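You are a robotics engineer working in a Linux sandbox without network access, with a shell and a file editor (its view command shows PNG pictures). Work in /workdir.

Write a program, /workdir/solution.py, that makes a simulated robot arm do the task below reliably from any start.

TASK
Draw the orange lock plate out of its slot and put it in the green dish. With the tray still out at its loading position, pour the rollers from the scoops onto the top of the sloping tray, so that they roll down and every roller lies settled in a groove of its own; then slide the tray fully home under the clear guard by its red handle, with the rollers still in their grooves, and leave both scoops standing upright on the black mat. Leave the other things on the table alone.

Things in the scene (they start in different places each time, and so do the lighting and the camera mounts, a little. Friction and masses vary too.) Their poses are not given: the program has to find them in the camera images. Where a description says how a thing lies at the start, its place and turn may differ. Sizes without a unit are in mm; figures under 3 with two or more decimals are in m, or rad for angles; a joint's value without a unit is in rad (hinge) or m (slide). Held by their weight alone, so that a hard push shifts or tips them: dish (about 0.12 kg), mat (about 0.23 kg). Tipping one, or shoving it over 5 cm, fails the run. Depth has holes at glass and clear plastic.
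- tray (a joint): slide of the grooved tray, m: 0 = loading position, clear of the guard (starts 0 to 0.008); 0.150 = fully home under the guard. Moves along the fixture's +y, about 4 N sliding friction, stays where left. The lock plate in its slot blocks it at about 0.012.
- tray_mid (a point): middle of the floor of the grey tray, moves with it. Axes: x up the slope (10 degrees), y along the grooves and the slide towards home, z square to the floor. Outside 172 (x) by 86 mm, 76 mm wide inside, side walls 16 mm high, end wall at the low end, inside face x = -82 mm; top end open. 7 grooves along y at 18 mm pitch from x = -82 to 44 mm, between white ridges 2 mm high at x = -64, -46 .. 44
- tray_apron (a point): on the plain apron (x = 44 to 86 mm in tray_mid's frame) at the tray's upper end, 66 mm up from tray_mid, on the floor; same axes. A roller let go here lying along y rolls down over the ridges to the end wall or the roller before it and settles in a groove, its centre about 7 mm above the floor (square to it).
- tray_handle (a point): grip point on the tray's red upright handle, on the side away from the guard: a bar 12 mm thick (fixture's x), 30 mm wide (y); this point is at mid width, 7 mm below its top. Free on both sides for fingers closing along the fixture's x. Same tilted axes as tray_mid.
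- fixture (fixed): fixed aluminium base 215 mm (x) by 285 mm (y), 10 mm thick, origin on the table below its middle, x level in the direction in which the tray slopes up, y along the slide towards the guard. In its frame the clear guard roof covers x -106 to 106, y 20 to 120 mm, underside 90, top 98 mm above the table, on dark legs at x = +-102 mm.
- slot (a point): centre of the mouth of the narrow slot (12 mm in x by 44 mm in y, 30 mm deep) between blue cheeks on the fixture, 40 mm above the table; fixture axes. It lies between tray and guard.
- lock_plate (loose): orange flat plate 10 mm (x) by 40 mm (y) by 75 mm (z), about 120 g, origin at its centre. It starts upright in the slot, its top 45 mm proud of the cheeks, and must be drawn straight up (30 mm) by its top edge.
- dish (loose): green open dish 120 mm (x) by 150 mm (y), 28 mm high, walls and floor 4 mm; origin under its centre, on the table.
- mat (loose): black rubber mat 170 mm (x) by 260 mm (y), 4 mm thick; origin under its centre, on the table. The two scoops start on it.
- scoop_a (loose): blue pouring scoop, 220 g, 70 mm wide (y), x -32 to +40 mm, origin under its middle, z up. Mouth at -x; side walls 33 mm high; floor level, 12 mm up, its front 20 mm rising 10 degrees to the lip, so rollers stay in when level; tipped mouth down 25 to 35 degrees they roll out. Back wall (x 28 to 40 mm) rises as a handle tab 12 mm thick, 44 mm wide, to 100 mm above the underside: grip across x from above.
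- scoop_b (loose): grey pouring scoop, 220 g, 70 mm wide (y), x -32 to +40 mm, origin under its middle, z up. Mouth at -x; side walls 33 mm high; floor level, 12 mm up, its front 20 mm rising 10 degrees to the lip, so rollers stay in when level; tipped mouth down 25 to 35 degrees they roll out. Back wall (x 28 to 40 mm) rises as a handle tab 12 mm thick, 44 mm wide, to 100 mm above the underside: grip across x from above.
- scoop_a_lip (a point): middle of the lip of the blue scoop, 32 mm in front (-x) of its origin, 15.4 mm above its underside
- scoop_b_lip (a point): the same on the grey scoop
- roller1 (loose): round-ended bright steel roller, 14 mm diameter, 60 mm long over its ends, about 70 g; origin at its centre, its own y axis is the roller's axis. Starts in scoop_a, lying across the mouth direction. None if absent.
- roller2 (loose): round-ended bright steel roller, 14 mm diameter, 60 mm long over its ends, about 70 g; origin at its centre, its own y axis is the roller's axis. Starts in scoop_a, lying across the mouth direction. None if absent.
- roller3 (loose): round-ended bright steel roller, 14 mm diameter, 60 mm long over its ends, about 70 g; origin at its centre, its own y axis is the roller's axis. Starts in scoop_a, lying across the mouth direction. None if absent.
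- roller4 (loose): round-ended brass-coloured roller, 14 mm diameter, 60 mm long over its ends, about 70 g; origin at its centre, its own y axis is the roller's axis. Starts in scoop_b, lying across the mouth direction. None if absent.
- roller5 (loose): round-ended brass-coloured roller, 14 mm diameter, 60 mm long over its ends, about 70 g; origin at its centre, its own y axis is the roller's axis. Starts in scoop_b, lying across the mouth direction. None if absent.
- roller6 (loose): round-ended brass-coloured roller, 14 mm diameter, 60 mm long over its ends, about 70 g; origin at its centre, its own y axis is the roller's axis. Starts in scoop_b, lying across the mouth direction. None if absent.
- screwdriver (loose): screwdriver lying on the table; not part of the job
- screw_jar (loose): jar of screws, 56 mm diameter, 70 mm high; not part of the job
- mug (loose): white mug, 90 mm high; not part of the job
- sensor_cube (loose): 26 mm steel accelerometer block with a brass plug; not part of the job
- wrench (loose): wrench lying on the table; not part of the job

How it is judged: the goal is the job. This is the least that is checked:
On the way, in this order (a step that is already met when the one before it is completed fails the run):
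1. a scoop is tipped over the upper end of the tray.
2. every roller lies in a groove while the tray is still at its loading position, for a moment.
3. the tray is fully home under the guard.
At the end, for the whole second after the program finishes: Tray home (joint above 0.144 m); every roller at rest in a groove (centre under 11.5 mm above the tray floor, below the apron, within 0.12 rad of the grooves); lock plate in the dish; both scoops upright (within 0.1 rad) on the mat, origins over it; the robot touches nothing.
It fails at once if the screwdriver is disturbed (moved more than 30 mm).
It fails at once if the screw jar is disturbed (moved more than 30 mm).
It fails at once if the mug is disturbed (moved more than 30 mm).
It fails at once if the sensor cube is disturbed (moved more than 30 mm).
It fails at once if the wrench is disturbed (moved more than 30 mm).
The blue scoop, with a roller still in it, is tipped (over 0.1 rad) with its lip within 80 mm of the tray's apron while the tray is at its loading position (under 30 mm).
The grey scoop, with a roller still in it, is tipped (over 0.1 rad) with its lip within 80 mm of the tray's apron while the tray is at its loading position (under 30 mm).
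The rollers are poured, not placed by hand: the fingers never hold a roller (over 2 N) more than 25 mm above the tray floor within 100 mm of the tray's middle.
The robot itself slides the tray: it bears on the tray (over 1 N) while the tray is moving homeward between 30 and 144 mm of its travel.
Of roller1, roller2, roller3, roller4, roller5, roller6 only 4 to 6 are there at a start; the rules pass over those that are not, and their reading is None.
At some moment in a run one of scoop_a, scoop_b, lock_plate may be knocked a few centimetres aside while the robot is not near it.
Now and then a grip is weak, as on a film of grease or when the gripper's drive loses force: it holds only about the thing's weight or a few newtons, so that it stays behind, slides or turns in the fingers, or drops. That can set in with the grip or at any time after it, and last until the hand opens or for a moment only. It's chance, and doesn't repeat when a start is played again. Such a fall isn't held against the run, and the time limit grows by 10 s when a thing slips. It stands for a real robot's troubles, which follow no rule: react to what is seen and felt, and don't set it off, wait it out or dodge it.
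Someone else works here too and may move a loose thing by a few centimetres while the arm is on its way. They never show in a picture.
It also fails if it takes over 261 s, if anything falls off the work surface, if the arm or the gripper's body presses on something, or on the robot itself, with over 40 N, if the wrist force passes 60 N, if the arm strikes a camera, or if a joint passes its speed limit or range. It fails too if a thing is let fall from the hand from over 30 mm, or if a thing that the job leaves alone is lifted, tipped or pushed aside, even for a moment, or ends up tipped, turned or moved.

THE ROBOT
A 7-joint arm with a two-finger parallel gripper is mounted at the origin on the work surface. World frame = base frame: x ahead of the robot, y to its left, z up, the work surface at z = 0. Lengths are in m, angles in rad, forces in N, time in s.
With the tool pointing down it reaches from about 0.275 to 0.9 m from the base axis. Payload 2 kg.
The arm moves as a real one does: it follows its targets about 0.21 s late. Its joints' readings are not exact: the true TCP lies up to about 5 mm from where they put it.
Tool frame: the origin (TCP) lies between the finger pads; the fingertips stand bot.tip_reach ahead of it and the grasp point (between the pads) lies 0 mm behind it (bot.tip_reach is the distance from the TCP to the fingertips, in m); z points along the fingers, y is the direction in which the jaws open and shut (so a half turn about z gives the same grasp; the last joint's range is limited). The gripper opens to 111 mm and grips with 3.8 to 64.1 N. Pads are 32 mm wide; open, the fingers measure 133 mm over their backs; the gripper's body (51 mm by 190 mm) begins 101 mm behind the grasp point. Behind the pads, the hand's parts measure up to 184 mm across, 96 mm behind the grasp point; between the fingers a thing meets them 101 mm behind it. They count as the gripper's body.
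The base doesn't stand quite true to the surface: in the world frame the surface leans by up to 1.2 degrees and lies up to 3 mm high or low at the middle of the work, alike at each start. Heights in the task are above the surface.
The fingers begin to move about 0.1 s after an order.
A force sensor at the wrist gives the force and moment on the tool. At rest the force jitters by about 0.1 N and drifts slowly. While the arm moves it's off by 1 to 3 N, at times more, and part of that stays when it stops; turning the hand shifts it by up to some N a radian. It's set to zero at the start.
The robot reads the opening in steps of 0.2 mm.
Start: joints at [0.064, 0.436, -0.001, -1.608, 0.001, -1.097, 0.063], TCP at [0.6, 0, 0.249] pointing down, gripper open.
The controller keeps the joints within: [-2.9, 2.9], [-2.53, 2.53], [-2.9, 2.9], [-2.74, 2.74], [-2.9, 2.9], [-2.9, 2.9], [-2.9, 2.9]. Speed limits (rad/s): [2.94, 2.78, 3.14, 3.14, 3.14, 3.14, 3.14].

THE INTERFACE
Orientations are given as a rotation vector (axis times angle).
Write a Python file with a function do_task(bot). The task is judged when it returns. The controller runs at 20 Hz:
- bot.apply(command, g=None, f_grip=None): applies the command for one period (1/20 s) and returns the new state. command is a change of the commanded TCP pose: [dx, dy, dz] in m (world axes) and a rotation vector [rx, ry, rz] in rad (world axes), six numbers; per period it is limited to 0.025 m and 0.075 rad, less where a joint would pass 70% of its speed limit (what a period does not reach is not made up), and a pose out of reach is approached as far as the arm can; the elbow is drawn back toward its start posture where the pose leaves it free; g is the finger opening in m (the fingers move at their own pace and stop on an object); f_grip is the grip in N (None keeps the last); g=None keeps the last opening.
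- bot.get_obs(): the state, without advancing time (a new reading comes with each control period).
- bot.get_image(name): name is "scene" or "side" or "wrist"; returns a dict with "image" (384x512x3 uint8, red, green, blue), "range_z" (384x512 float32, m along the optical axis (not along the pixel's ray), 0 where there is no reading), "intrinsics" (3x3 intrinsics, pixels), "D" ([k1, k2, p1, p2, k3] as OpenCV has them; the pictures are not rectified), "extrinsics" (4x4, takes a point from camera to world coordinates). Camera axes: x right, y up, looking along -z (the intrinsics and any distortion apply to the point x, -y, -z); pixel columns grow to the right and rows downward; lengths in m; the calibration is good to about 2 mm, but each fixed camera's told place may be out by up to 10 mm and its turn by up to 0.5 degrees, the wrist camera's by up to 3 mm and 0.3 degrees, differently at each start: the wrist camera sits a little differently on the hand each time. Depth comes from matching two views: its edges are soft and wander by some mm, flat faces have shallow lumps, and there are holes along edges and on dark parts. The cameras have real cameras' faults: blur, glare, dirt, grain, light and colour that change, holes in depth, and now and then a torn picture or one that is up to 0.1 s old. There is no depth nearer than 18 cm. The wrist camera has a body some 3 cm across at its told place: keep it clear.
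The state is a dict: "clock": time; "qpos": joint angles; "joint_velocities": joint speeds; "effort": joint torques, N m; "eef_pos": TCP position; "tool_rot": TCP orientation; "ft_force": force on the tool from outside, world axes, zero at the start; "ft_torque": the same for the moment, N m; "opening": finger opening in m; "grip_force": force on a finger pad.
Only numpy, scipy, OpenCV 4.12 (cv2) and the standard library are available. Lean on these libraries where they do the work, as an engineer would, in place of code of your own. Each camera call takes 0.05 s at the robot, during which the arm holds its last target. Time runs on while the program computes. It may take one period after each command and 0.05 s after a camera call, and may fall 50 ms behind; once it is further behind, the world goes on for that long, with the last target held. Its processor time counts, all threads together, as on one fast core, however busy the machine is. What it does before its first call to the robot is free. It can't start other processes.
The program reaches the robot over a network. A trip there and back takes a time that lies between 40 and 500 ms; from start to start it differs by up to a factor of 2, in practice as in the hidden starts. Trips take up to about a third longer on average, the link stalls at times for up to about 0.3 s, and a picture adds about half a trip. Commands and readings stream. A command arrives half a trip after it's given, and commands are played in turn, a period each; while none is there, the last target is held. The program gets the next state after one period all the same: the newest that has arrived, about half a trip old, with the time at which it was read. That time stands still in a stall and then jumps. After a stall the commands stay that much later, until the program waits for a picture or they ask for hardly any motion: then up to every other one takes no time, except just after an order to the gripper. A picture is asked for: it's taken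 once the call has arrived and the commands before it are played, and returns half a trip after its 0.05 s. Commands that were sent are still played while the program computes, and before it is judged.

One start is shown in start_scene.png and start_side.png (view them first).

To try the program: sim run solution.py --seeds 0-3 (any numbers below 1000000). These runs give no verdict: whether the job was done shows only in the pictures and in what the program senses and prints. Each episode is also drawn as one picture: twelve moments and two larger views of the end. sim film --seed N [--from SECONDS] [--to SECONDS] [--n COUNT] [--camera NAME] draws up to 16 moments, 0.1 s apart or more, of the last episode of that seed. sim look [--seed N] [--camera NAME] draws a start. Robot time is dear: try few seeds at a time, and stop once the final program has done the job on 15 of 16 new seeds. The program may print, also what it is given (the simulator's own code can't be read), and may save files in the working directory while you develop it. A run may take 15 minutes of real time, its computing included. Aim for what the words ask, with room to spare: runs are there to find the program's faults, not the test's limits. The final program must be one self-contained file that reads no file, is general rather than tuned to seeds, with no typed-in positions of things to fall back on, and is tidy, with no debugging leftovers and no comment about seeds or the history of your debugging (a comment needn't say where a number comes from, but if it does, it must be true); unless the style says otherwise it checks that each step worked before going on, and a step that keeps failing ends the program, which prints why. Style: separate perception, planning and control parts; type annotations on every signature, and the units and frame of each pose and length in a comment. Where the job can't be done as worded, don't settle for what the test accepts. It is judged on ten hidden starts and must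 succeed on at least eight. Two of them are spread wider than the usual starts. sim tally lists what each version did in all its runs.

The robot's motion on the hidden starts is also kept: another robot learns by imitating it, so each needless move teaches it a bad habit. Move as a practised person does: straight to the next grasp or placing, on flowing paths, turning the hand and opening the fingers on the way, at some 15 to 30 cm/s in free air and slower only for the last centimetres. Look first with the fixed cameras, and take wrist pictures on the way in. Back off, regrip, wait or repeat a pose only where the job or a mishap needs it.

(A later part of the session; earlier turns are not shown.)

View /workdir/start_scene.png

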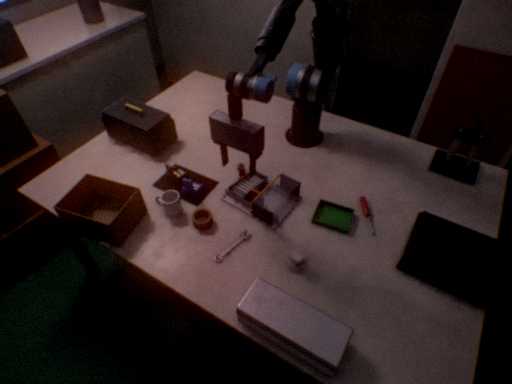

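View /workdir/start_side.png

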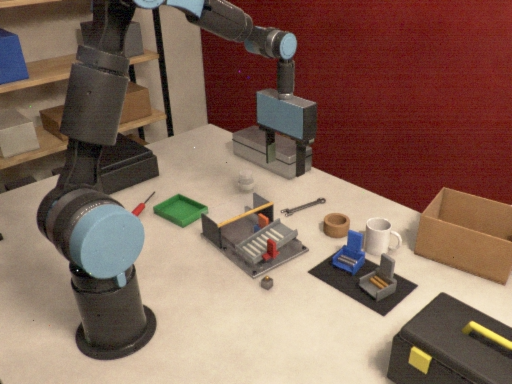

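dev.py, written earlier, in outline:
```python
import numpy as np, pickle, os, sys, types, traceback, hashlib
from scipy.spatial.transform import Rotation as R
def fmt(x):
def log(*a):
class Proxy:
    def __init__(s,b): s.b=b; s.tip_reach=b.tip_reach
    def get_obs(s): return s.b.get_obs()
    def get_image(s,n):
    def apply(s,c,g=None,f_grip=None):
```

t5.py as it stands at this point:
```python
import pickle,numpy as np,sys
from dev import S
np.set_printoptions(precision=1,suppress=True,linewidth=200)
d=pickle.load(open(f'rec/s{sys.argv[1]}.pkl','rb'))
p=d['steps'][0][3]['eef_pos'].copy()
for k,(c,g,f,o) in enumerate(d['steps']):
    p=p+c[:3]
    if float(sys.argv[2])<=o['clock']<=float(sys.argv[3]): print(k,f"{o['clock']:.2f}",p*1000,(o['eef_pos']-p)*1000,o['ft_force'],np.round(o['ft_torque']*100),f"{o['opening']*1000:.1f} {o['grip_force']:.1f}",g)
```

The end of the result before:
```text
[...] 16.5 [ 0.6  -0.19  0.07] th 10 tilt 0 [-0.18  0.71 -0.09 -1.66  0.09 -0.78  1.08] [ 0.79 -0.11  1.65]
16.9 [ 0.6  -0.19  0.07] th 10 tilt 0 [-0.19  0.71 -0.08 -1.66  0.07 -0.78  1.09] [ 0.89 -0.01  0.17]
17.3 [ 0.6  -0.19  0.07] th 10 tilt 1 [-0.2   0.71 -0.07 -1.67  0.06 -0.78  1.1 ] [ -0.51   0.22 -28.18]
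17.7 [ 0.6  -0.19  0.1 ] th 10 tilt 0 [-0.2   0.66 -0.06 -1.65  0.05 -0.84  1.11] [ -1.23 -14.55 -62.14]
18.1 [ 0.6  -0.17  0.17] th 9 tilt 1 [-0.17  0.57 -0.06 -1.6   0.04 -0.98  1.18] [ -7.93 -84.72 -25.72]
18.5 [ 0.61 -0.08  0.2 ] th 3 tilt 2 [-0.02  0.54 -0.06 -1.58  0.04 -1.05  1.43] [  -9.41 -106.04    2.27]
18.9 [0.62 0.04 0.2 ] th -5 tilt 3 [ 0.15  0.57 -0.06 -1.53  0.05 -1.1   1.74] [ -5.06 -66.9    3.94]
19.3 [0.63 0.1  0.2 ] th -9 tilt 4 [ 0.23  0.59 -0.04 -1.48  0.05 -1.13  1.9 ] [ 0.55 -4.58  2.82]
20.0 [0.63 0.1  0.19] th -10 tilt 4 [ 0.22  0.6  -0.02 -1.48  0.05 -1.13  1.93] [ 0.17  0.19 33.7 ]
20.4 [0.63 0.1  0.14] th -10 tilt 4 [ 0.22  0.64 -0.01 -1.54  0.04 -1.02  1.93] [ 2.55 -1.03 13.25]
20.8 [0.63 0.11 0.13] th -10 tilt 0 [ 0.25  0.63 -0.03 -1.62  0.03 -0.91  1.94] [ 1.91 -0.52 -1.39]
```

```bash
cd /workdir && cat > fk.py <<'P'
import pickle,numpy as np,os
from scipy.spatial.transform import Rotation as R
from scipy.optimize import least_squares
np.set_printoptions(precision=3,suppress=True,linewidth=200)
AX=np.array([[0,0,1],[0,1,0],[0,0,1],[0,-1,0],[0,0,1],[0,-1,0],[0,0,1.]])
def fk(q,par,ax):
    q=np.atleast_2d(q); Rm=R.identity(len(q)); p=np.zeros((len(q),3)); off=par[:24].reshape(8,3)
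    for i in range(7):
        p=p+Rm.apply(off[i]); Rm=Rm*R.from_rotvec(q[:,i:i+1]*ax[i])
    return p+Rm.apply(off[7]),Rm*R.from_rotvec(par[24:27])
if __name__=='__main__':
    O=[st[3] for s in (18,11,5,9) for st in pickle.load(open(f'rec/s{s}.pkl','rb'))['steps'][::10]]
    q=np.array([o['qpos'] for o in O]);P=np.array([o['eef_pos'] for o in O]);Q=R.from_rotvec(np.array([o['tool_rot'] for o in O]))
    best=None
    for s4 in (1,-1):
      for s6 in (1,-1):
        for r0 in (0,3.1):
          ax=AX.copy();ax[3]*=s4;ax[5]*=s6
          def res(par):
            p,r=fk(q,par,ax); return np.r_[(p-P).ravel(),(r*Q.inv()).as_rotvec().ravel(),1e-3*par[:24]]
          x=np.r_[np.tile([0,0,.15],8),0,0,r0]; f=least_squares(res,x,max_nfev=40)
          if best is None or f.cost<best[0]: best=(f.cost,f.x,ax)
    print(best[0],best[1][:24].reshape(8,3),best[1][24:],best[2]); pickle.dump(best,open('fk.pkl','wb'))
P
python3 fk.py
```

```text
1.717634089607432e-07 [[-0.    -0.     0.154]
 [ 0.     0.045  0.154]
 [-0.     0.045  0.264]
 [ 0.    -0.039  0.264]
 [-0.    -0.039  0.211]
 [ 0.    -0.025  0.211]
 [ 0.    -0.025  0.172]
 [ 0.     0.     0.172]] [-0.    -0.     3.142] [[ 0.  0.  1.]
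 [ 0.  1.  0.]
 [ 0.  0.  1.]
 [ 0. -1.  0.]
 [ 0.  0.  1.]
 [ 0. -1.  0.]
 [ 0.  0.  1.]]
```

```bash
cd /workdir && cat > ik.py <<'P'
from fk import *
from dev import S
_,par,ax=pickle.load(open('fk.pkl','rb'))
q0=np.array([0.064,0.436,0,-1.608,0,-1.097,0.063])
def pose(q):
    p,r=fk(q,par,ax);T=np.eye(4);T[:3,:3]=r.as_matrix()[0];T[:3,3]=p[0];return T
def step(q,T):
    for it in range(2):
        qs=np.vstack([q,q+1e-5*np.eye(7)]);p,r=fk(qs,par,ax)
        J=np.c_[p[1:]-p[0],(r[1:]*r[0].inv()).as_rotvec()].T/1e-5
        e=np.r_[T[:3,3]-p[0],(R.from_matrix(T[:3,:3])*r[0].inv()).as_rotvec()]
        Ji=J.T@np.linalg.inv(J@J.T+1e-5*np.eye(6)); n=np.zeros(7);n[2]=-q[2]*.03
        q=q+Ji@e+(np.eye(7)-Ji@J)@n
    return q,np.linalg.norm(e[:3])
def run(xy,fy,th,sign):
    d=S.shift(*xy,0)@S.turn(z=th)
    pl=S.Plate(np.eye(4),S.PLATE_HALF)
    rel=d@S.shift(z=.0055)@S.shift(x=-sign*.0335)@S.turn(y=sign*np.pi/4)@S.shift(-sign*.005,0,.0375)@S.plate_grip(pl)
    a=S.shift(.58,.08,.15)@S.turn(z=fy)@S.HAND_DOWN; b=S.at_height(d@S.HAND_DOWN,.195)
    q=q0.copy()
    for T,_ in S.trajectory(pose(q),[S.Leg(a)],.45)+[(a,0)]*20: q,e=step(q,T)
    Q=[]
    for T,_ in S.trajectory(a,[S.Leg(b)],.45)+[(b,0)]*10+S.trajectory(b,S.descend_to(rel,.04),.45): q,e=step(q,T);Q.append(q)
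    Q=np.array(Q); return q,np.abs(np.diff(Q,axis=0)).sum(),np.abs(np.diff(Q,axis=0)).max()*20,e
np.set_printoptions(precision=2)
for xy in ((.40,.48),(.58,.33),(.62,.48),(.36,.26)):
    az=np.arctan2(xy[1],xy[0]);print(xy,'az',round(np.degrees(az)))
    for name,th,sign in (('now',-.17,-1),('away',-.17,1),('az-30 toward',az-.52,-1),('az toward',az,-1),('az-30 away',az-.52,1),('az away',az,1),('90 +y',1.4,1),('90 -y',1.4,-1)):
        print('  %-14s'%name,*run(xy,-.17,th,sign))
P
python3 ik.py
```

```text
(0.4, 0.48) az 50
  now            [ 1.75  1.03 -0.64 -1.93 -0.76 -0.37  3.86] 7.146395859601209 1.5377076092112851 1.9144975852570856e-06
  away           [ 0.55  1.02  0.17 -1.21  0.42 -1.49  2.26] 5.153610240718315 0.7003028796408861 8.005257678051528e-07
  az-30 toward   [ 1.82  1.14 -0.82 -2.14 -0.04  0.34  2.8 ] 7.855733308455296 2.08807915016608 9.552435746355596e-07
  az toward      [ 1.05  0.71 -0.09 -2.34  0.05  0.69  1.65] 5.459498018447251 2.192808465875541 7.912770456118828e-08
  az-30 away     [ 0.71  1.14  0.16 -0.94  0.18 -1.78  2.01] 4.836089278673549 1.0361984951918712 7.835179267796028e-07
  az away        [ 0.87  1.2   0.14 -0.84 -0.06 -1.89  1.67] 4.571226509366042 1.187312547902093 6.114260087187563e-07
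  90 +y          [ 1.03  1.16  0.09 -0.98 -0.3  -1.77  1.33] 5.302683079197118 1.0477589706145052 2.845681068947731e-07
  90 -y          [-0.16  0.77  1.11 -2.36  0.49  0.29  0.23] 9.18829343630451 3.2312453230852056 1.0639227506398297e-06
(0.58, 0.33) az 30
  now            [ 1.46  1.19 -0.85 -1.97 -0.2   0.09  3.1 ] 6.832729735529384 1.6241141958946037 1.9571162210160566e-07
  away           [ 0.32  1.2   0.16 -0.81  0.27 -1.81  2.14] 4.5154750981399125 1.0125065735555427 7.426711258129097e-07
  az-30 toward   [ 1.4   1.13 -0.79 -2.03 -0.01  0.27  2.72] 6.743807294039469 1.7629787036523636 5.886666780968659e-07
  az toward      [ 0.65  0.71 -0.06 -2.25  0.07  0.6   1.6 ] 4.6156803802991 2.1238068896730797 2.4922381210765546e-08
  az-30 away     [ 0.37  1.24  0.16 -0.71  0.19 -1.9   2.04] 4.4145131536038145 1.1332238825448782 7.475372704139088e-07
  az away        [ 0.52  1.32  0.14 -0.57 -0.08 -2.04  1.66] 4.419857992042703 1.3303801078654542 6.060984285474801e-07
  90 +y          [ 0.77  1.16  0.03 -1.   -0.44 -1.66  1.08] 5.205068524768166 0.8736117053077042 3.601897840438656e-08
  90 -y          [-0.21  0.75  0.54 -1.94  1.01 -0.45 -0.59] 7.706819234492627 2.011046405331683 8.297542091659171e-06
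(0.62, 0.48) az 38
  now            [ 1.4   1.16 -0.7  -1.63 -0.49 -0.25  3.35] 7.349930613819128 1.347731299691599 6.645653921489585e-07
  away           [ 0.16  1.55  1.99 -0.52 -1.21 -2.23  2.72] 14.562061441040441 14.497228625661727 0.0036550853144736778
  az-30 toward   [ 1.39  1.15 -0.75 -1.76 -0.12  0.1   2.75] 7.408200766123681 1.6794961350880377 1.1821343540955028e-07
  az toward      [ 0.77  0.79 -0.06 -1.95  0.06  0.38  1.6 ] 5.694192691034209 2.026967713852758 1.906637907665307e-08
  az-30 away     [ 12.85   1.49   9.52  -6.03 -12.46  -4.11  -1.28] 128.18980310810423 190.56523691194354 0.0640268752538226
  az away        [ -2.23  10.91   7.14  18.58 -10.42  -2.45  26.65] 209.83480411366685 449.861611268203 0.2393000574164064
  90 +y          [ 0.78  1.48  1.52 -0.   -2.08 -2.19  0.76] 34.22980881746092 41.58484286021231 0.03397129982834403
  90 -y          [-0.    0.83  0.62 -1.75  0.77 -0.32 -0.18] 8.420112379213116 1.7371017337587609 5.082789204606164e-06
(0.36, 0.26) az 36
  now            [ 1.97  1.33 -0.97 -2.43 -0.52  0.32  3.78] 10.161427898431288 3.401610962343984 3.0661830592313124e-06
  away           [ 0.33  0.86  0.1  -1.64  0.34 -1.34  1.96] 4.919778104506287 0.838002778587077 2.0736453830052006e-07
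  az-30 toward   [ 1.87  1.29 -0.84 -2.54 -0.03  0.64  3.09] 10.100047412790632 4.28001473184165 2.425457067948063e-06
  az toward      [ 0.91  0.85 -0.11 -2.78  0.09  1.25  1.75] 7.192377579059535 2.9503151096719993 1.8434988320001622e-07
  az-30 away     [ 0.43  0.89  0.1  -1.58  0.22 -1.42  1.87] 4.42104632287692 0.8023824440714966 2.2113269670335663e-07
  az away        [ 0.63  0.92  0.09 -1.53 -0.01 -1.48  1.66] 3.8188900157332735 0.8786060938465701 2.1472416084654787e-07
  90 +y          [ 0.92  0.87  0.05 -1.71 -0.35 -1.32  1.36] 5.2975675326232405 0.7878414373705622 9.470726857645122e-08
  90 -y          [-0.15  0.65  0.18 -2.41  1.65 -0.67 -1.46] 9.284796184275018 3.805437375109376 6.243216379982625e-07
```

```bash
cd /workdir && cat > t12.py <<'P'
import pickle,numpy as np,sys
from dev import S
from scipy.spatial.transform import Rotation as R
np.set_printoptions(precision=1,suppress=True,linewidth=200)
for s in list(range(2,16))+[18,19,21,24,25]:
    d=pickle.load(open(f'rec/s{s}.pkl','rb'))
    n,im,o=d['shots'][0]; T=S.shift(*o['eef_pos'])@S.turn(*o['tool_rot']); cit=S.inverse(T)@im['extrinsics']
    out=[]
    for k,_,a in d['log']:
        if a[0]=='grip':
            n,im,o=d['shots'][k-1]
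            v=S.View(im,2,.001,np.array([-.004,.003]),S.placed(S.inverse(cit),S.hand_shape(o['opening'])))
            sc=v.camera@S.inverse(cit)@a[1]@S.inverse(S.SCOOP_GRIP)
            p=S.carry(S.inverse(sc),v.points[v.valid])
            f=p[(np.abs(p-[-.003,0,.026])<[.027,.02,.0045]).all(1)]
            h=[f[sd*f[:,1]>.004,0] for sd in (-1,1)]
            fr=[np.percentile(x,10)*1000 if len(x)>10 else np.nan for x in h]
            out.append(f'{[len(x) for x in h]} {np.array(fr)} d={fr[1]-fr[0]:.1f}')
    q=np.array([st[3]['grip_force'] for st in d['steps']])
    print(s,out)
P
python3 t12.py; python3 t5.py 23 5.3 7.2 | cut -c1-150; grep -n -A12 "^seed 12: ran" all.txt | tail -5
```

```text
2 ['[541, 457] [ -9.6 -10.1] d=-0.5', '[528, 444] [-9.4 -9.8] d=-0.4']
3 ['[508, 444] [ -9.3 -10.3] d=-1.0', '[527, 453] [ -9.6 -10.8] d=-1.2']
4 ['[534, 428] [-8.8 -9.3] d=-0.5', '[82, 9] [14.8  nan] d=nan']
5 ['[542, 459] [-9.1 -9.5] d=-0.5', '[543, 411] [-9.2 -8.8] d=0.4']
6 ['[77, 14] [16.4 15.4] d=-0.9', '[535, 424] [ -9.7 -10.2] d=-0.6']
7 ['[528, 413] [-9.8 -9.2] d=0.6', '[309, 221] [2.7 2.6] d=-0.1']
8 ['[296, 200] [2.7 3.5] d=0.7', '[520, 439] [-8.6 -9.8] d=-1.2']
9 ['[322, 247] [2.8 2.5] d=-0.2', '[531, 454] [-9.5 -9.3] d=0.2']
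10 ['[526, 407] [-9.4 -9.8] d=-0.4', '[494, 387] [-9.2 -9.4] d=-0.2']
11 ['[322, 250] [2.8 2.6] d=-0.2', '[327, 242] [3.6 3.3] d=-0.4']
12 ['[528, 412] [-8.6 -9.7] d=-1.1', '[504, 417] [-9.4 -9.8] d=-0.4']
13 ['[90, 27] [15.6 15.6] d=0.1', '[547, 463] [-8.5 -9.5] d=-1.0']
14 ['[311, 225] [3.  2.8] d=-0.2', '[299, 236] [3.1 2.9] d=-0.2']
15 ['[529, 404] [-9.  -9.9] d=-0.9', '[284, 179] [3.2 2.2] d=-1.0']
18 ['[486, 399] [-8.8 -9.3] d=-0.5', '[310, 240] [3.2 3. ] d=-0.1']
19 ['[514, 410] [-10.2 -10.1] d=0.1', '[300, 193] [2.8 2.5] d=-0.3']
21 ['[539, 465] [-9.4 -9.9] d=-0.5', '[304, 231] [2.9 2.7] d=-0.2']
24 ['[512, 423] [ -9.6 -10.8] d=-1.2', '[503, 395] [ -9.5 -11.8] d=-2.3']
25 ['[519, 380] [-10.1  -9.9] d=0.2', '[170, 156] [-14.4  -3.6] d=10.8']
77 5.35 [525.2 103.5  74. ] [0.6 0.3 2.7] [-3.6 -4.6  0.2] [  1.  -4. -19.] 40.1 0.0 0.0
78 5.41 [525.2 103.5  74. ] [0.7 0.3 2.2] [-3.6 -5.1 -0.1] [  2.  -2. -18.] 40.1 0.0 None
79 5.46 [525.2 103.5  74. ] [0.7 0.2 1.9] [-3.5 -5.1 -0.3] [  2.  -3. -19.] 40.1 0.0 None
80 5.51 [525.2 103.5  74. ] [0.7 0.2 1.6] [-3.9 -4.8 -0.1] [  1.  -3. -19.] 39.6 0.0 None
81 5.56 [525.2 103.5  74. ] [0.7 0.2 1.3] [-3.7 -4.9 -0.1] [  1.  -3. -19.] 32.0 0.0 None
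82 5.59 [525.2 103.5  74. ] [0.6 0.1 1.2] [-3.8 -4.8 -0.1] [  1.  -3. -19.] 24.2 0.0 None
83 5.64 [525.2 103.5  74. ] [0.6 0.1 0.9] [-1.7 -5.1 -0.2] [ -8. -38. -18.] 11.0 0.4 None
84 5.71 [525.2 103.5  74. ] [0.8 0.  0.9] [-5.9 -3.6 13.6] [ 27.  61. -17.] 10.0 20.0 None
85 5.76 [525.2 103.5  74. ] [0.8 0.  0.9] [-6. -4. 11.] [ 18.  61. -17.] 10.0 20.0 None
86 5.81 [525.2 103.5  74. ] [0.8 0.  0.8] [-5.6 -4.  11.3] [ 23.  52. -16.] 10.0 20.0 None
87 5.85 [525.2 103.5  74.4] [0.8 0.  0.3] [-3.2 -4.6  0.5] [  0. -11. -18.] 10.0 11.2 None
88 5.90 [525.2 103.5  75.5] [ 0.8  0.  -1.1] [-3.2 -4.6  0.3] [ -1. -20. -19.] 10.0 4.1 None
89 5.95 [525.2 103.5  76.3] [ 0.7 -0.  -2.1] [-3.3 -4.6  0.3] [ -2. -26. -18.] 10.0 3.6 None
90 6.00 [525.2 103.5  76.8] [ 0.6 -0.1 -2.7] [-2.6 -4.6 -0.3] [  1. -32. -18.] 10.0 3.6 None
91 6.06 [525.2 103.5  77. ] [ 0.7 -0.1 -2.8] [-3.2 -4.6 -0.4] [ -3. -25. -19.] 10.0 3.6 None
92 6.09 [525.2 103.5  77. ] [ 0.7 -0.1 -2.5] [-3.3 -4.9 -0.1] [ -1. -21. -18.] 10.0 3.6 None
93 6.16 [525.2 103.5  76.8] [ 0.7 -0.1 -1.5] [-3.2 -5.3 -0.1] [ -2. -23. -18.] 10.0 3.6 None
94 6.21 [525.2 103.5  76.4] [ 0.7 -0.1 -0.3] [-2.9 -5.1 -0.3] [ -1. -21. -20.] 10.0 3.6 None
95 6.26 [525.2 103.5  75.8] [ 0.7 -0.   1. ] [-3.1 -4.9 -0.4] [ -2. -18. -19.] 10.0 3.6 None
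96 6.30 [525.2 103.5  75.2] [ 0.7 -0.   2. ] [-3.2 -4.9 -0.3] [ -2. -15. -18.] 10.0 3.6 None
97 6.35 [525.2 103.5  74.6] [0.7 0.  2.8] [-2.9 -5.  -0.4] [ -2. -18. -19.] 10.0 3.6 None
98 6.41 [525.2 103.5  74.2] [0.7 0.  3.3] [-2.8 -5.   0.7] [  1. -20. -18.] 10.0 3.6 None
99 6.46 [525.2 103.5  74. ] [ 0.6 -0.   3.3] [-2.1 -5.3  0.4] [ -4. -37. -18.] 10.0 3.6 None
100 6.50 [525.2 103.5  74. ] [ 0.6 -0.   3.2] [-2.6 -5.2  0.5] [ -2. -30. -17.] 10.0 3.6 None
101 6.56 [525.2 103.5  74. ] [ 0.7 -0.   2.9] [-2.8 -5.3  0.4] [ -3. -27. -18.] 10.0 3.6 None
102 6.60 [525.2 103.5  74. ] [0.7 0.  2.7] [-2.7 -5.6  0.4] [ -3. -24. -20.] 10.0 3.6 None
103 6.65 [525.2 103.5  74. ] [0.7 0.  2.4] [-3.1 -5.2  0.6] [ -1. -26. -17.] 10.0 3.6 None
104 6.70 [525.2 103.5  74. ] [0.7 0.  2.1] [-2.4 -5.3  0.6] [ -1. -26. -18.] 10.0 3.6 None
105 6.76 [525.2 103.5  74. ] [ 0.6 -0.   1.7] [-2.8 -5.3  0.3] [ -3. -27. -19.] 10.0 3.6 None
106 6.81 [525.2 103.5  74. ] [ 0.6 -0.   1.4] [-2.7 -5.5  0.4] [ -2. -29. -19.] 10.0 3.6 0.039975
107 6.86 [525.2 103.5  74. ] [ 0.6 -0.   1.2] [-2.8 -5.2 -0. ] [ -2. -30. -17.] 10.0 3.6 None
108 6.88 [525.2 103.5  74. ] [ 0.6 -0.   1.1] [-2.8 -5.4  0.2] [ -1. -31. -19.] 10.0 3.6 None
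109 6.95 [525.2 103.5  74. ] [ 0.6 -0.1  0.9] [-2.4 -5.5  0.1] [ -2. -35. -20.] 10.0 3.6 None
110 6.99 [525.2 103.5  74. ] [ 0.4 -0.   0.7] [-3.3 -5.  -0.1] [  2.  -5. -21.] 14.7 0.0 None
111 7.03 [525.2 103.5  74. ] [ 0.1 -0.   0.5] [-3.5 -5.2 -0.5] [  2.  -3. -20.] 23.8 0.0 None
112 7.06 [525.2 103.5  74.4] [-0.  -0.1 -0. ] [-3.6 -5.1 -0.3] [  2.  -1. -19.] 29.9 0.0 None
113 7.06 [525.2 103.5  75.5] [-0.  -0.1 -1.1] [-3.6 -5.1 -0.3] [  2.  -1. -19.] 29.9 0.0 None
114 7.06 [525.2 103.5  77.5] [-0.  -0.1 -3.1] [-3.6 -5.1 -0.3] [  2.  -1. -19.] 29.9 0.0 None
115 7.06 [525.2 103.5  80.9] [-0.  -0.1 -6.5] [-3.6 -5.1 -0.3] [  2.  -1. -19.] 29.9 0.0 None
1810-    look 4.367 <-0.5 -0.6 -0.2 | -0.1 0.1 -0.4> [-0.0042  0.0043  0.0008] [ 0.72  1.66 -0.25]
1811-    station 0.4872 1 -0.002573 <571.1 58.3 1.0 | 0.2 0.3 -7.5> <-0.2 -83.3 45.0 | -0.0 -0.0 -0.1>
1812-    slotted 159
1813-    grasp 0.009975 19.97 [-0.49  1.62  4.86]
1814-    look 9.467 <2.4 -1.7 -1.2 | 0.0 0.1 0.0> [-0.0036  0.0025  0.0017] [ 0.6   1.16 -1.29]
```

```bash
cd /workdir && python3 - <<'P'
import pickle,numpy as np,glob
for f in sorted(glob.glob('rec/s*.pkl')):
    d=pickle.load(open(f,'rb')); F=0;hold=False;ev=[]
    for c,g,fg,o in d['steps']:
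        if fg: F=fg
        if g is not None: hold=(g==0 and bool(fg)); got=False
        if hold and o['grip_force']>.9*F: got=True
        if hold and got and o['grip_force']<.5*F: ev.append((round(o['clock'],2),F,round(o['grip_force'],1),round(o['opening']*1000,1),round(o['eef_pos'][2]*1000)))
    if ev: print(f,len(ev),ev[:3],ev[len(ev)//2],ev[-1])
P
grep -n -B1 -A3 "went weak\|slipped" all.txt | head -60
```

```text
rec/s11.pkl 8 [(32.47, 45.0, 18.9, 11.9, 62), (32.52, 45.0, 14.5, 11.9, 62), (32.57, 45.0, 14.1, 11.9, 62)] (32.66, 45.0, 14.0, 11.9, 62) (32.81, 45.0, 14.0, 11.9, 63)
rec/s12.pkl 23 [(33.41, 45.0, 9.6, 11.9, 63), (33.47, 45.0, 6.8, 11.9, 63), (33.52, 45.0, 6.7, 11.9, 63)] (33.97, 45.0, 6.6, 11.9, 68) (34.52, 45.0, 0.0, 0.5, 147)
rec/s15.pkl 8 [(31.83, 45.0, 8.7, 11.9, 63), (31.89, 45.0, 5.6, 11.9, 63), (31.94, 45.0, 5.4, 11.9, 63)] (32.04, 45.0, 5.3, 11.9, 63) (32.17, 45.0, 5.3, 11.9, 63)
rec/s23.pkl 18 [(5.9, 20.0, 4.1, 10.0, 74), (5.95, 20.0, 3.6, 10.0, 74), (6.0, 20.0, 3.6, 10.0, 74)] (6.35, 20.0, 3.6, 10.0, 77) (6.76, 20.0, 3.6, 10.0, 76)
rec/s6.pkl 10 [(31.11, 45.0, 19.3, 11.9, 64), (31.16, 45.0, 11.1, 12.1, 64), (31.22, 45.0, 10.4, 12.1, 64)] (31.37, 45.0, 10.3, 12.1, 64) (31.55, 45.0, 10.3, 12.1, 65)
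rec/s7.pkl 7 [(16.28, 45.0, 5.7, 11.9, 63), (16.33, 45.0, 4.8, 12.1, 63), (16.38, 45.0, 4.7, 12.1, 63)] (16.43, 45.0, 4.7, 12.1, 63) (16.58, 45.0, 4.7, 12.1, 66)
1839-    grasp 0.0119 44.95 [-1.07  3.25  9.48]
1840:    empty the second scoop: it slipped out of the fingers
1841-    look 35.63 <0.5 -0.1 -0.8 | -0.1 0.1 0.1> [-0.0047  0.0072  0.001 ] [0.78 1.38 0.02]
1842-    scoop 0.6316 0.9742 <458.8 -427.7 2.3 | 0.4 0.3 -11.0> <-0.0 -0.7 -57.1 | 0.1 -0.0 -0.6> <-0.4 -0.3 0.0 | -1.0 0.4 -0.0>
1843-    mat 0.9046 <-0.0 -30.0 -0.0 | -0.0 0.0 0.0>
--
2107-    INJECT (1, 2.8, 'open', 5) 8.1917
2108:    put the lock plate in the dish: it slipped out of the fingers
2109-     spot plate [ 0.33 -0.12  0.16] [0.0624 0.0372 0.0583]
2110-    look 11.03 <0.3 -0.7 -1.4 | 0.4 0.1 0.1> [-0.0082  0.0053 -0.0001] [-3.19  2.87 -0.24]
2111-    loose plate 0.01411 (39.806358337402344, 75.31771087646484) [0.02   0.0375 0.005 ] 0.9991 <600.4 205.1 9.5 | 0.5 -0.1 13.0>
--
2125-    look 7.892 <2.3 -1.4 -1.1 | 0.0 0.1 0.1> [-0.0087  0.0028  0.0013] [ 2.02 -1.3   0.28]
2126:    put the lock plate in the dish: it slipped out of the fingers
2127-     spot plate [0.03 0.01 0.18] [ 0.41 -0.35  0.16] [ 0.65 -0.41  0.13]
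2128-    look 8.958 <-0.5 -0.6 -0.2 | 0.0 0.0 -0.0> [-0.0089  0.003   0.0011] [ 1.93 -1.25 -0.22]
2129-    loose plate 0.01416 (74.3256607055664, 37.068809509277344) [0.02   0.0375 0.005 ] 1 <431.8 279.3 12.0 | -0.2 0.3 -30.7>
--
2228-    INJECT (2, 0.7, 'weak', 0) 18.325
2229:    empty the first scoop: the grip went weak, so it was set down again
2230-    look 21.36 <0.4 -0.7 0.6 | -0.0 0.1 -0.0> [-0.0069  0.0021 -0.0003] [ 0.79 -0.97 -0.58]
2231-    scoop 0.6963 0.9623 <580.3 -216.9 2.5 | 0.1 0.4 4.4> <1.0 0.7 -0.1 | 0.0 0.0 -0.9> <-0.3 -0.3 0.0 | -0.8 0.3 0.0>
2232-    mat 0.9496 <0.0 -0.0 -0.3 | 0.0 0.0 0.0>
--
2454-    INJECT (2, 8.0, 'open', 5) 24.55
2455:    empty the first scoop: it slipped out of the fingers
2456-    look 26.57 <1.1 -0.5 0.3 | -0.0 0.1 -0.0> [-0.0082  0.0031 -0.0007] [0.01 1.38 0.23]
2457-    scoop -0.08687 0.2391 <550.4 -64.4 -9.7 | 0.6 0.1 123.9> <11.5 64.9 -131.3 | -0.4 -0.5 120.2> <7.2 -12.7 -14.9 | 3.7 -2.9 0.7>
2458-     spot scoop 0.1175 <-135.2 111.1 -111.0 | 0.6 -0.6 0.0>
--
2484-    grasp 0.009975 20 [-5.96 -3.99 11.04]
2485:    put the lock plate in the dish: the grip went weak, so it was set down again
2486-    look 8.908 <0.1 -0.1 0.6 | -0.0 0.1 -0.0> [-0.0088  0.0072  0.0007] [-3.58 -4.95 -0.13]
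2487-    station 0.5387 0.9989 -0.00117 <486.3 120.6 2.3 | 0.4 0.5 -9.0> <0.5 -80.6 45.0 | -0.0 0.0 -0.1>
2488-    slotted 157
--
2491-    look 13.61 <2.2 -1.2 -1.1 | -0.0 0.1 0.1> [-0.0079  0.0054  0.0006] [-3.54 -5.39 -0.63]
2492:    put the lock plate in the dish: it slipped out of the fingers
2493-     spot plate [ 0.5  -0.28  0.16] [ 0.92 -0.49  0.16] [ 0.72 -0.41  0.15] [ 0.74 -0.42  0.13] [ 0.85 -0.46  0.15] [0.05 0.04 0.17]
2494-    look 14.93 <-0.8 -1.2 -0.6 | 0.0 0.0 -0.0> [-0.0081  0.0052  0.0005] [-3.23 -4.99 -0.05]
2495-    loose plate 0.03276 (40.72346878051758, 62.1480827331543) [0.02   0.0375 0.005 ] 0.4207 <494.0 360.6 29.1 | 13.2 -5.7 69.6>
```

```bash
cd /workdir && python3 t5.py 11 32.2 33.6 | cut -c1-130; python3 t5.py 7 16.1 17.2 | cut -c1-130;  python3 t5.py 12 33.2 34.8 | cut -c1-130; sed -n 2118,2127p all.txt; grep -E "^    held" all.txt | awk '{gsub(/[<>]/,""); if ($5<-3 || $7>2.5 || $7<-2.5 || $4>3 || $4<-3) print}'
```

```text
553 32.22 [ 516.6 -272.1   61. ] [ 0.7 -0.2  1.4] [-1.3  1.1  0.3] [-1. -1.  1.] 21.9 0.0 None
554 32.26 [ 516.6 -272.1   61. ] [ 1.1 -0.2  1.3] [ 0.  -1.7  0.2] [-48.  14.   0.] 11.9 45.9 None
555 32.32 [ 516.6 -272.1   61. ] [ 1.  -0.2  1.3] [-1.1  2.5  5.2] [ 42. -13.  -2.] 11.9 45.0 None
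556 32.38 [ 516.6 -272.1   61.1] [ 1.  -0.2  1.2] [-0.9  1.6  4.8] [ 15. -14.  -1.] 11.9 45.0 None
557 32.42 [ 516.6 -272.1   61.3] [ 1.  -0.2  1. ] [-1.   1.7  6.6] [ 20. -17.  -4.] 11.9 45.0 None
558 32.47 [ 516.6 -272.1   61.8] [ 1.  -0.2  0.4] [-0.1  1.1  2.1] [  1. -47.  -2.] 11.9 18.9 None
559 32.52 [ 516.6 -272.1   62.9] [ 1.  -0.1 -0.8] [0.3 1.2 1.3] [  4. -53.  -3.] 11.9 14.5 None
560 32.57 [ 516.6 -272.1   64.8] [ 0.9  0.  -2.9] [0.5 1.3 1.4] [  7. -63.  -3.] 11.9 14.1 None
561 32.62 [ 516.6 -272.1   67.7] [ 0.9  0.1 -5.9] [0.9 1.2 1.4] [  6. -67.  -3.] 11.9 14.0 None
562 32.66 [ 516.6 -272.1   71.7] [ 0.9  0.1 -9.9] [1.1 1.1 0.3] [  5. -65.  -2.] 11.9 14.0 None
563 32.72 [ 516.6 -272.1   76.9] [  0.6   0.1 -15.1] [ 0.2  1.2 -1.1] [ -3. -55.  -0.] 11.9 14.0 None
564 32.77 [ 516.6 -272.1   83.1] [ -0.3   0.4 -20.8] [-0.1  1.2 -1.5] [  7. -52.  -0.] 11.9 14.0 None
565 32.81 [ 516.6 -272.1   90. ] [ -0.7   0.6 -27.1] [ 0.1  1.6 -1.7] [  8. -52.   0.] 11.9 14.0 None
566 32.86 [ 516.6 -272.1   97.5] [ -1.    0.7 -32.6] [-2.6  1.5 -3.9] [ 0. 10. -1.] 11.9 45.0 None
567 32.92 [ 516.6 -272.1  105.3] [ -1.8   0.9 -36.7] [-1.3  1.9 -5.7] [ 5. -7. -1.] 11.9 45.0 None
568 32.97 [ 516.8 -271.9  113.4] [ -2.    0.6 -40.2] [-1.6  1.2 -5.7] [ 3. -9.  1.] 11.9 45.0 None
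569 33.02 [ 517.1 -271.5  121.7] [ -1.7  -0.1 -41.7] [-2.2  0.7 -4.3] [  3. -10.  -0.] 11.9 45.0 None
570 33.05 [ 517.8 -270.5  130.4] [ -2.1  -1.2 -47.1] [-1.9  1.  -4.2] [  4. -14.  -0.] 11.9 45.0 None
571 33.12 [ 519.  -268.8  139.5] [ -2.5  -3.2 -46.5] [-2.3  0.5 -4.1] [  2. -13.   1.] 11.9 45.0 None
572 33.17 [ 520.9 -266.2  148.9] [ -3.9  -5.9 -48.3] [-0.6  1.5 -4. ] [  1. -12.  -0.] 11.9 45.0 None
573 33.22 [ 523.6 -262.5  158.4] [ -6.3  -9.5 -49.9] [-1.4  1.7 -3.8] [  1. -10.  -0.] 11.9 45.0 None
574 33.27 [ 527.3 -257.4  167.6] [ -9.5 -14.1 -49.5] [-0.8  0.9 -4.8] [ 1. -8. -0.] 11.9 45.0 None
575 33.32 [ 531.9 -251.1  175.8] [-13.7 -19.8 -50.6] [-0.9  1.4 -3.8] [-0. -7. -1.] 11.9 45.0 None
576 33.37 [ 537.5 -243.5  182.6] [-18.3 -26.1 -48.8] [-1.2  2.2 -3.8] [-3. -7. -1.] 11.9 45.0 None
577 33.42 [ 543.8 -234.7  187.9] [-23.2 -32.8 -45. ] [-1.   1.8 -4.8] [-5. -5. -1.] 11.9 45.0 None
578 33.47 [ 550.8 -225.1  191.4] [-27.9 -39.5 -39.5] [-2.3  1.6 -4.4] [-6. -3. -0.] 11.9 45.0 None
579 33.51 [ 558.4 -214.7  193.6] [-32.9 -46.6 -34. ] [-1.5  0.9 -3.6] [-7. -1. -1.] 11.9 45.0 None
580 33.57 [ 566.3 -203.9  194.6] [-36.3 -51.6 -25.1] [-2.8 -0.9 -2.6] [-8. -2. -0.] 11.9 45.0 None
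279 16.13 [ 472.9 -310.6   62.7] [ 0.3 -0.1  0.9] [-3.   0.2 13.9] [65. 51. -5.] 11.9 45.0 None
280 16.18 [ 472.9 -310.6   62.9] [ 0.4 -0.1  0.7] [-3.2  0.1 13.5] [60. 59. -5.] 11.9 45.0 None
281 16.23 [ 472.9 -310.6   63.4] [ 0.2 -0.1  0. ] [-2.3 -2.7  1.8] [-4. 21. -0.] 11.9 25.3 None
282 16.28 [ 472.9 -310.6   64.5] [ 0.2 -0.1 -1.4] [-1.6 -2.6  0.2] [-10.  12.  -1.] 11.9 5.7 None
283 16.33 [ 472.9 -310.6   66.4] [ 0.1  0.  -3.6] [-1.4 -2.8  0.2] [-7.  4. -0.] 12.1 4.8 None
284 16.38 [ 472.9 -310.6   69.3] [ 0.2  0.1 -6.6] [-1.2 -2.8  0.4] [-13.   3.   1.] 12.1 4.7 None
285 16.43 [ 472.9 -310.6   73.3] [  0.2   0.1 -10.5] [-1.4 -2.7 -0.4] [-8.  9. -1.] 12.1 4.7 None
286 16.48 [ 472.9 -310.6   78.5] [  0.2   0.  -15.3] [-1.4 -2.8 -0.3] [-8. 16.  0.] 11.9 4.7 None
287 16.52 [ 472.9 -310.6   84.7] [  0.1   0.1 -20.7] [-0.6 -2.6 -0.5] [-9.  3. -1.] 12.1 4.7 None
288 16.58 [ 472.9 -310.6   91.6] [  0.1   0.2 -25.9] [ 0.  -2.7 -0.8] [ -6. -33.   1.] 12.1 4.7 None
289 16.63 [ 472.9 -310.6   99.1] [ -0.3   0.7 -31.1] [ 0.  -2.3 -4.4] [ -9. -12.  -3.] 11.9 45.0 None
290 16.68 [ 473.  -310.6  106.9] [ -0.9   1.  -35.7] [-0.2 -1.9 -4.7] [-3. -5. -2.] 11.9 45.0 None
291 16.73 [ 473.1 -310.4  115. ] [ -1.1   0.8 -40.2] [-0.3 -2.1 -4.6] [-4. -5. -4.] 11.9 45.0 None
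292 16.78 [ 473.6 -309.9  123.4] [ -1.2   0.  -42.3] [-0.4 -2.7 -5.4] [-6. -8. -4.] 11.9 45.0 None
293 16.83 [ 474.5 -308.9  132.1] [ -1.7  -1.3 -44.6] [-0.9 -2.  -4.5] [-7. -8. -4.] 11.9 45.0 None
294 16.88 [ 476.  -307.2  141.3] [ -2.8  -3.2 -46.6] [ 0.  -3.2 -4.8] [ -9. -10.  -3.] 11.9 45.0 None
295 16.93 [ 478.3 -304.7  150.8] [ -4.8  -6.  -48.6] [-1.  -2.2 -4.3] [-8. -9. -3.] 11.9 45.0 None
296 16.98 [ 481.7 -301.   160.3] [ -7.9  -9.7 -50.2] [-1.  -2.7 -5. ] [-8. -8. -2.] 11.9 45.0 None
297 17.04 [ 486.1 -296.1  169.3] [-11.8 -14.3 -49.6] [-1.3 -2.7 -4.3] [-9. -5. -3.] 11.9 45.0 None
298 17.08 [ 491.6 -290.1  177.3] [-16.8 -19.7 -50.5] [-0.4 -2.3 -4.8] [-11.  -3.  -2.] 11.9 45.0 None
299 17.13 [ 498.1 -282.9  183.8] [-22.1 -25.6 -48.3] [-1.3 -2.3 -3.7] [-12.  -3.  -5.] 11.9 45.0 None
300 17.18 [ 505.5 -274.7  188.7] [-27.8 -31.9 -44.1] [-0.5 -3.4 -2.6] [-11.  -1.  -4.] 11.9 45.0 None
575 33.22 [ 492.4 -434.2   62. ] [ 0.3 -0.   1.2] [-0.9  3.3  9.8] [36. 19.  6.] 11.9 45.0 None
576 33.27 [ 492.4 -434.2   62. ] [ 0.3 -0.1  1.2] [-1.1  3.3  9.5] [42. 40.  7.] 11.9 45.0 None
577 33.32 [ 492.4 -434.2   62.1] [ 0.3 -0.1  1.1] [-1.3  4.1 12. ] [65. 49.  5.] 11.9 44.9 None
578 33.36 [ 492.4 -434.2   62.3] [ 0.3 -0.1  0.9] [-1.4  2.   4.7] [18. 67.  6.] 11.9 45.0 None
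579 33.41 [ 492.4 -434.2   62.8] [ 0.3 -0.1  0.1] [-0.3  1.5  1.5] [-2. 28.  5.] 11.9 9.6 None
580 33.47 [ 492.4 -434.2   63.9] [ 0.3 -0.1 -1.1] [0.  1.2 0.8] [-7. 17.  6.] 11.9 6.8 None
581 33.52 [ 492.4 -434.2   65.8] [ 0.3 -0.  -3.2] [0.  1.2 0.8] [-6. 19.  5.] 11.9 6.7 None
582 33.57 [ 492.4 -434.2   68.7] [ 0.3 -0.  -6.2] [0.  1.3 0.7] [-5. 18.  6.] 11.9 6.6 None
583 33.61 [ 492.4 -434.2   72.7] [  0.3  -0.  -10.3] [0.1 1.3 0.5] [-5. 18.  5.] 11.9 6.6 None
584 33.66 [ 492.4 -434.2   77.9] [  0.3   0.  -15.5] [0.1 1.4 0.8] [-5. 15.  5.] 11.9 6.6 None
585 33.69 [ 492.4 -434.2   84.1] [  0.3   0.  -21.7] [0.2 1.5 0.7] [-6. 16.  5.] 11.9 6.6 None
586 33.77 [ 492.4 -434.2   91. ] [  0.3   0.  -28.7] [ 0.   1.2 -0.7] [-4. 25.  7.] 11.9 6.6 None
587 33.82 [ 492.4 -434.2   98.5] [  0.3   0.1 -35.9] [ 0.8  1.  -0.8] [-7. 10.  6.] 11.9 6.6 None
588 33.87 [ 492.5 -434.2  106.4] [  0.3   0.2 -42.9] [ 2.4  0.6 -0.9] [-13. -19.   8.] 11.9 6.6 None
589 33.92 [ 492.6 -434.   114.4] [  0.2   0.3 -49.2] [ 2.4  0.7 -1.1] [-15. -36.   5.] 11.9 6.6 None
590 33.97 [ 492.9 -433.4  122.8] [ -0.   -0.  -54.7] [ 2.4  1.3 -1.7] [-15. -39.   4.] 11.9 6.6 None
591 34.02 [ 493.5 -432.3  131.5] [ -0.6  -1.2 -59.5] [ 2.3  0.8 -1.5] [-12. -36.   4.] 11.9 6.6 None
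592 34.07 [ 494.6 -430.4  140.6] [ -1.7  -3.3 -63.6] [ 2.2  1.8 -1.9] [-13. -32.   3.] 11.9 6.6 None
593 34.12 [ 496.2 -427.4  150.1] [ -3.3  -6.4 -67.2] [ 3.5  2.6 -1.1] [-14. -26.   5.] 11.9 6.6 None
594 34.17 [ 498.6 -423.2  159.6] [ -5.7 -10.8 -70. ] [ 2.4  1.3 -0.9] [-12. -24.   3.] 11.9 6.6 None
595 34.22 [ 501.7 -417.6  168.7] [ -8.8 -16.6 -71.8] [ 2.2  1.2 -0.1] [-12. -21.   4.] 11.9 6.6 None
596 34.27 [ 505.6 -410.5  176.7] [-12.6 -23.7 -72.3] [2.3 1.1 0.7] [-12. -20.   8.] 11.9 6.6 None
597 34.32 [ 510.3 -402.1  183.4] [-17.2 -31.9 -71. ] [0.9 1.5 0.9] [-10. -18.   6.] 10.7 0.7 None
598 34.36 [ 515.6 -392.6  188.4] [-22.6 -41.2 -69.3] [0.1 1.7 0.1] [-9.  1.  5.] 4.4 0.0 None
599 34.42 [ 519.6 -385.4  192.2] [-26.5 -47.6 -63.2] [-1.   1.1 -0.2] [-9.  7.  5.] 1.2 0.0 None
600 34.47 [ 522.3 -380.6  194.7] [-28.5 -50.9 -56.9] [-0.2  1.4  0.5] [-10.   5.   5.] 0.5 0.0 None
601 34.52 [ 523.6 -378.2  195.9] [-28.5 -50.9 -49.1] [-0.4  1.   0.5] [-12.   6.   6.] 0.5 0.0 None
602 34.54 [ 523.5 -378.4  195.9] [-27.4 -49.  -44.5] [ 0.1  1.3 -0.5] [-11.   6.   8.] 0.5 0.0 0.041999999999999996
603 34.62 [ 522.7 -379.3  195.9] [-22.6 -41.3 -31.2] [0.7 0.6 0.8] [-15.   5.   6.] 0.5 0.0 None
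604 34.67 [ 520.7 -381.7  195.8] [-16.9 -32.9 -23.1] [0.4 2.1 1. ] [-13.   6.   6.] 0.5 0.0 None
605 34.72 [ 517.4 -385.7  195.7] [ -9.  -21.5 -16. ] [0.8 0.1 0.8] [-10.   4.   6.] 0.5 0.0 None
606 34.76 [ 512.9 -391.   195.5] [ -0.5  -9.4 -11.1] [2.  0.8 1.1] [-4. -0.  5.] 0.5 0.0 None
     spot scoop 0.6138 <-0.0 -60.0 4.0 | -0.0 -0.0 0.0>
     spot scoop 0.4822 <6.0 54.0 4.0 | 0.0 -0.0 10.0>
    look 3.3 <-0.3 -0.7 -0.7 | -0.0 0.1 -0.3> [-0.0088  0.0042  0.001 ] [ 2.3  -1.34 -0.04]
    station 0.5182 0.9983 0.005214 <466.7 35.8 2.0 | 0.2 0.5 -3.2> <-0.5 -84.3 45.0 | -0.0 0.0 0.3>
    slotted 172
    grasp 0.009975 20.01 [-0.36  0.3  15.77]
    INJECT (1, 2.0, 'open', 5) 6.875
    look 7.892 <2.3 -1.4 -1.1 | 0.0 0.1 0.1> [-0.0087  0.0028  0.0013] [ 2.02 -1.3   0.28]
    put the lock plate in the dish: it slipped out of the fingers
     spot plate [0.03 0.01 0.18] [ 0.41 -0.35  0.16] [ 0.65 -0.41  0.13]
    held 0.9772 1.5 -0.5 -3.2 | -0.1 -0.3 0.2
    held 0.9888 -1.4 -0.2 -3.1 | -0.2 0.7 -0.4
    held 0.8969 -0.7 6.9 -1.3 | 2.1 0.7 1.2
    held 0.435 0.7 7.3 1.8 | 1.2 -1.1 3.9
    held 0.4142 -1.0 5.8 -5.2 | 2.1 -3.0 3.5
    held 0.2482 -2.4 12.4 -12.2 | -1.3 -3.7 5.3
    held 0.1881 -1.8 18.1 -23.6 | -4.6 -2.9 7.5
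    held 0.4281 0.4 7.1 1.4 | 1.0 -1.4 3.2
    held 0.4154 -1.3 5.9 -5.1 | 2.1 -3.6 3.5
    held 0.2279 -2.8 14.8 -12.8 | -2.7 -4.6 5.6
    held 0.1852 -2.7 17.8 -22.9 | -4.9 -4.1 7.6
    held 0.4338 1.0 7.2 2.0 | 0.9 -1.2 3.9
    held 0.4157 -0.9 5.9 -5.1 | 1.7 -3.2 3.5
    held 0.236 -2.8 14.9 -13.3 | -3.1 -4.0 5.2
    held 0.1763 -2.6 19.0 -24.7 | -6.1 -3.2 7.1
    held 0.4247 0.4 6.9 1.4 | 1.3 -1.1 2.7
    held 0.4119 -1.4 6.2 -6.2 | 1.7 -3.3 3.0
    held 0.2281 -2.8 14.7 -13.5 | -3.0 -4.2 5.1
    held 0.1736 -1.8 18.5 -25.2 | -5.9 -2.4 7.8
    held 0.4426 0.7 7.3 1.5 | 0.7 -0.9 3.2
    held 0.4273 -0.9 6.3 -5.1 | 1.7 -2.9 2.8
    held 0.2404 -2.5 14.7 -13.1 | -2.8 -4.2 5.1
    held 0.1796 -2.5 17.4 -22.9 | -5.0 -4.0 7.2
    held 0.7443 -1.2 9.0 -2.9 | 0.9 0.5 2.1
    held 0.5446 -1.4 4.9 -4.6 | 2.5 -1.3 2.5
    held 0.4674 -1.8 3.9 -10.7 | 3.5 -3.2 4.0
    held 0.3542 -1.3 5.2 -18.6 | 3.5 -2.9 3.2
    held 0.7103 -1.0 8.7 -2.9 | 1.1 0.2 2.3
    held 0.5456 -1.2 4.7 -4.6 | 2.6 -1.6 2.8
    held 0.4768 -1.6 3.6 -10.3 | 3.6 -3.3 3.9
    held 0.3504 -1.3 5.1 -18.6 | 3.6 -3.0 3.3
    held 0.7175 -1.2 8.9 -2.9 | 1.0 0.4 2.5
    held 0.5506 -1.3 4.7 -4.4 | 2.7 -1.5 3.0
    held 0.4715 -1.8 3.6 -10.2 | 3.7 -3.1 4.0
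    held 0.3554 -1.5 5.0 -18.4 | 3.6 -2.9 3.1
    held 0.7362 -1.4 9.0 -3.0 | 0.9 0.1 2.6
    held 0.5487 -1.3 4.8 -4.5 | 2.6 -1.5 3.0
    held 0.4795 -1.8 3.8 -10.8 | 3.7 -3.0 3.9
    held 0.3483 -1.4 5.2 -18.8 | 3.6 -3.0 3.3
    held 0.7322 -1.3 9.0 -3.2 | 0.9 0.2 2.9
    held 0.5537 -1.4 4.9 -4.4 | 2.6 -1.1 2.5
    held 0.4608 -2.0 3.9 -10.6 | 3.5 -2.7 3.5
    held 0.3629 -1.5 5.2 -18.4 | 3.5 -2.8 3.0
    held 0.8427 -0.7 7.5 -1.5 | 0.7 0.6 1.9
    held 0.6394 -1.3 3.9 -2.5 | 3.0 -0.5 4.0
    held 0.5572 -1.6 2.9 -6.8 | 4.2 -1.3 4.8
    held 0.472 -1.6 4.4 -17.5 | 4.3 -1.4 3.3
    held 0.8473 -1.0 7.4 -1.4 | 1.0 0.6 2.3
    held 0.6481 -1.3 4.0 -2.4 | 2.9 -0.4 3.8
    held 0.5634 -1.5 2.8 -6.8 | 4.0 -1.3 4.9
    held 0.4658 -1.5 4.2 -17.5 | 4.1 -1.5 3.9
    held 0.8498 -0.7 7.4 -1.5 | 0.8 0.7 1.9
    held 0.6647 -1.2 4.1 -2.4 | 3.0 -0.7 4.0
    held 0.5461 -1.5 3.0 -7.9 | 4.3 -1.7 5.2
    held 0.4783 -1.3 4.4 -17.7 | 4.4 -1.7 4.0
    held 0.8423 -0.7 7.4 -1.4 | 0.8 0.8 1.9
    held 0.6424 -1.1 4.1 -2.4 | 2.9 -0.6 4.0
    held 0.5516 -1.4 2.8 -6.6 | 4.1 -1.3 4.9
    held 0.4674 -1.5 4.3 -17.3 | 4.2 -1.1 3.6
    held 0.8461 -0.7 7.4 -1.4 | 0.8 0.9 1.7
    held 0.6495 -1.3 4.0 -2.5 | 2.9 -0.5 4.0
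    held 0.5517 -1.6 2.9 -6.8 | 4.0 -1.4 4.8
    held 0.4753 -1.5 4.4 -17.6 | 4.1 -1.4 3.4
    held 0.9822 -1.6 0.5 -5.6 | 0.4 0.7 0.1
    held 0.9747 -0.2 -0.9 -3.2 | -0.1 0.0 0.2
    held 0.9838 -1.2 -1.7 -4.3 | -0.2 0.0 0.0
    held 0.9834 -0.1 -0.9 -3.1 | -0.5 -0.2 0.1
    held 0.9989 -0.3 -0.4 -8.7 | -1.2 0.2 0.4
    held 0.9681 3.0 -12.8 -35.6 | -5.6 -0.4 0.5
```

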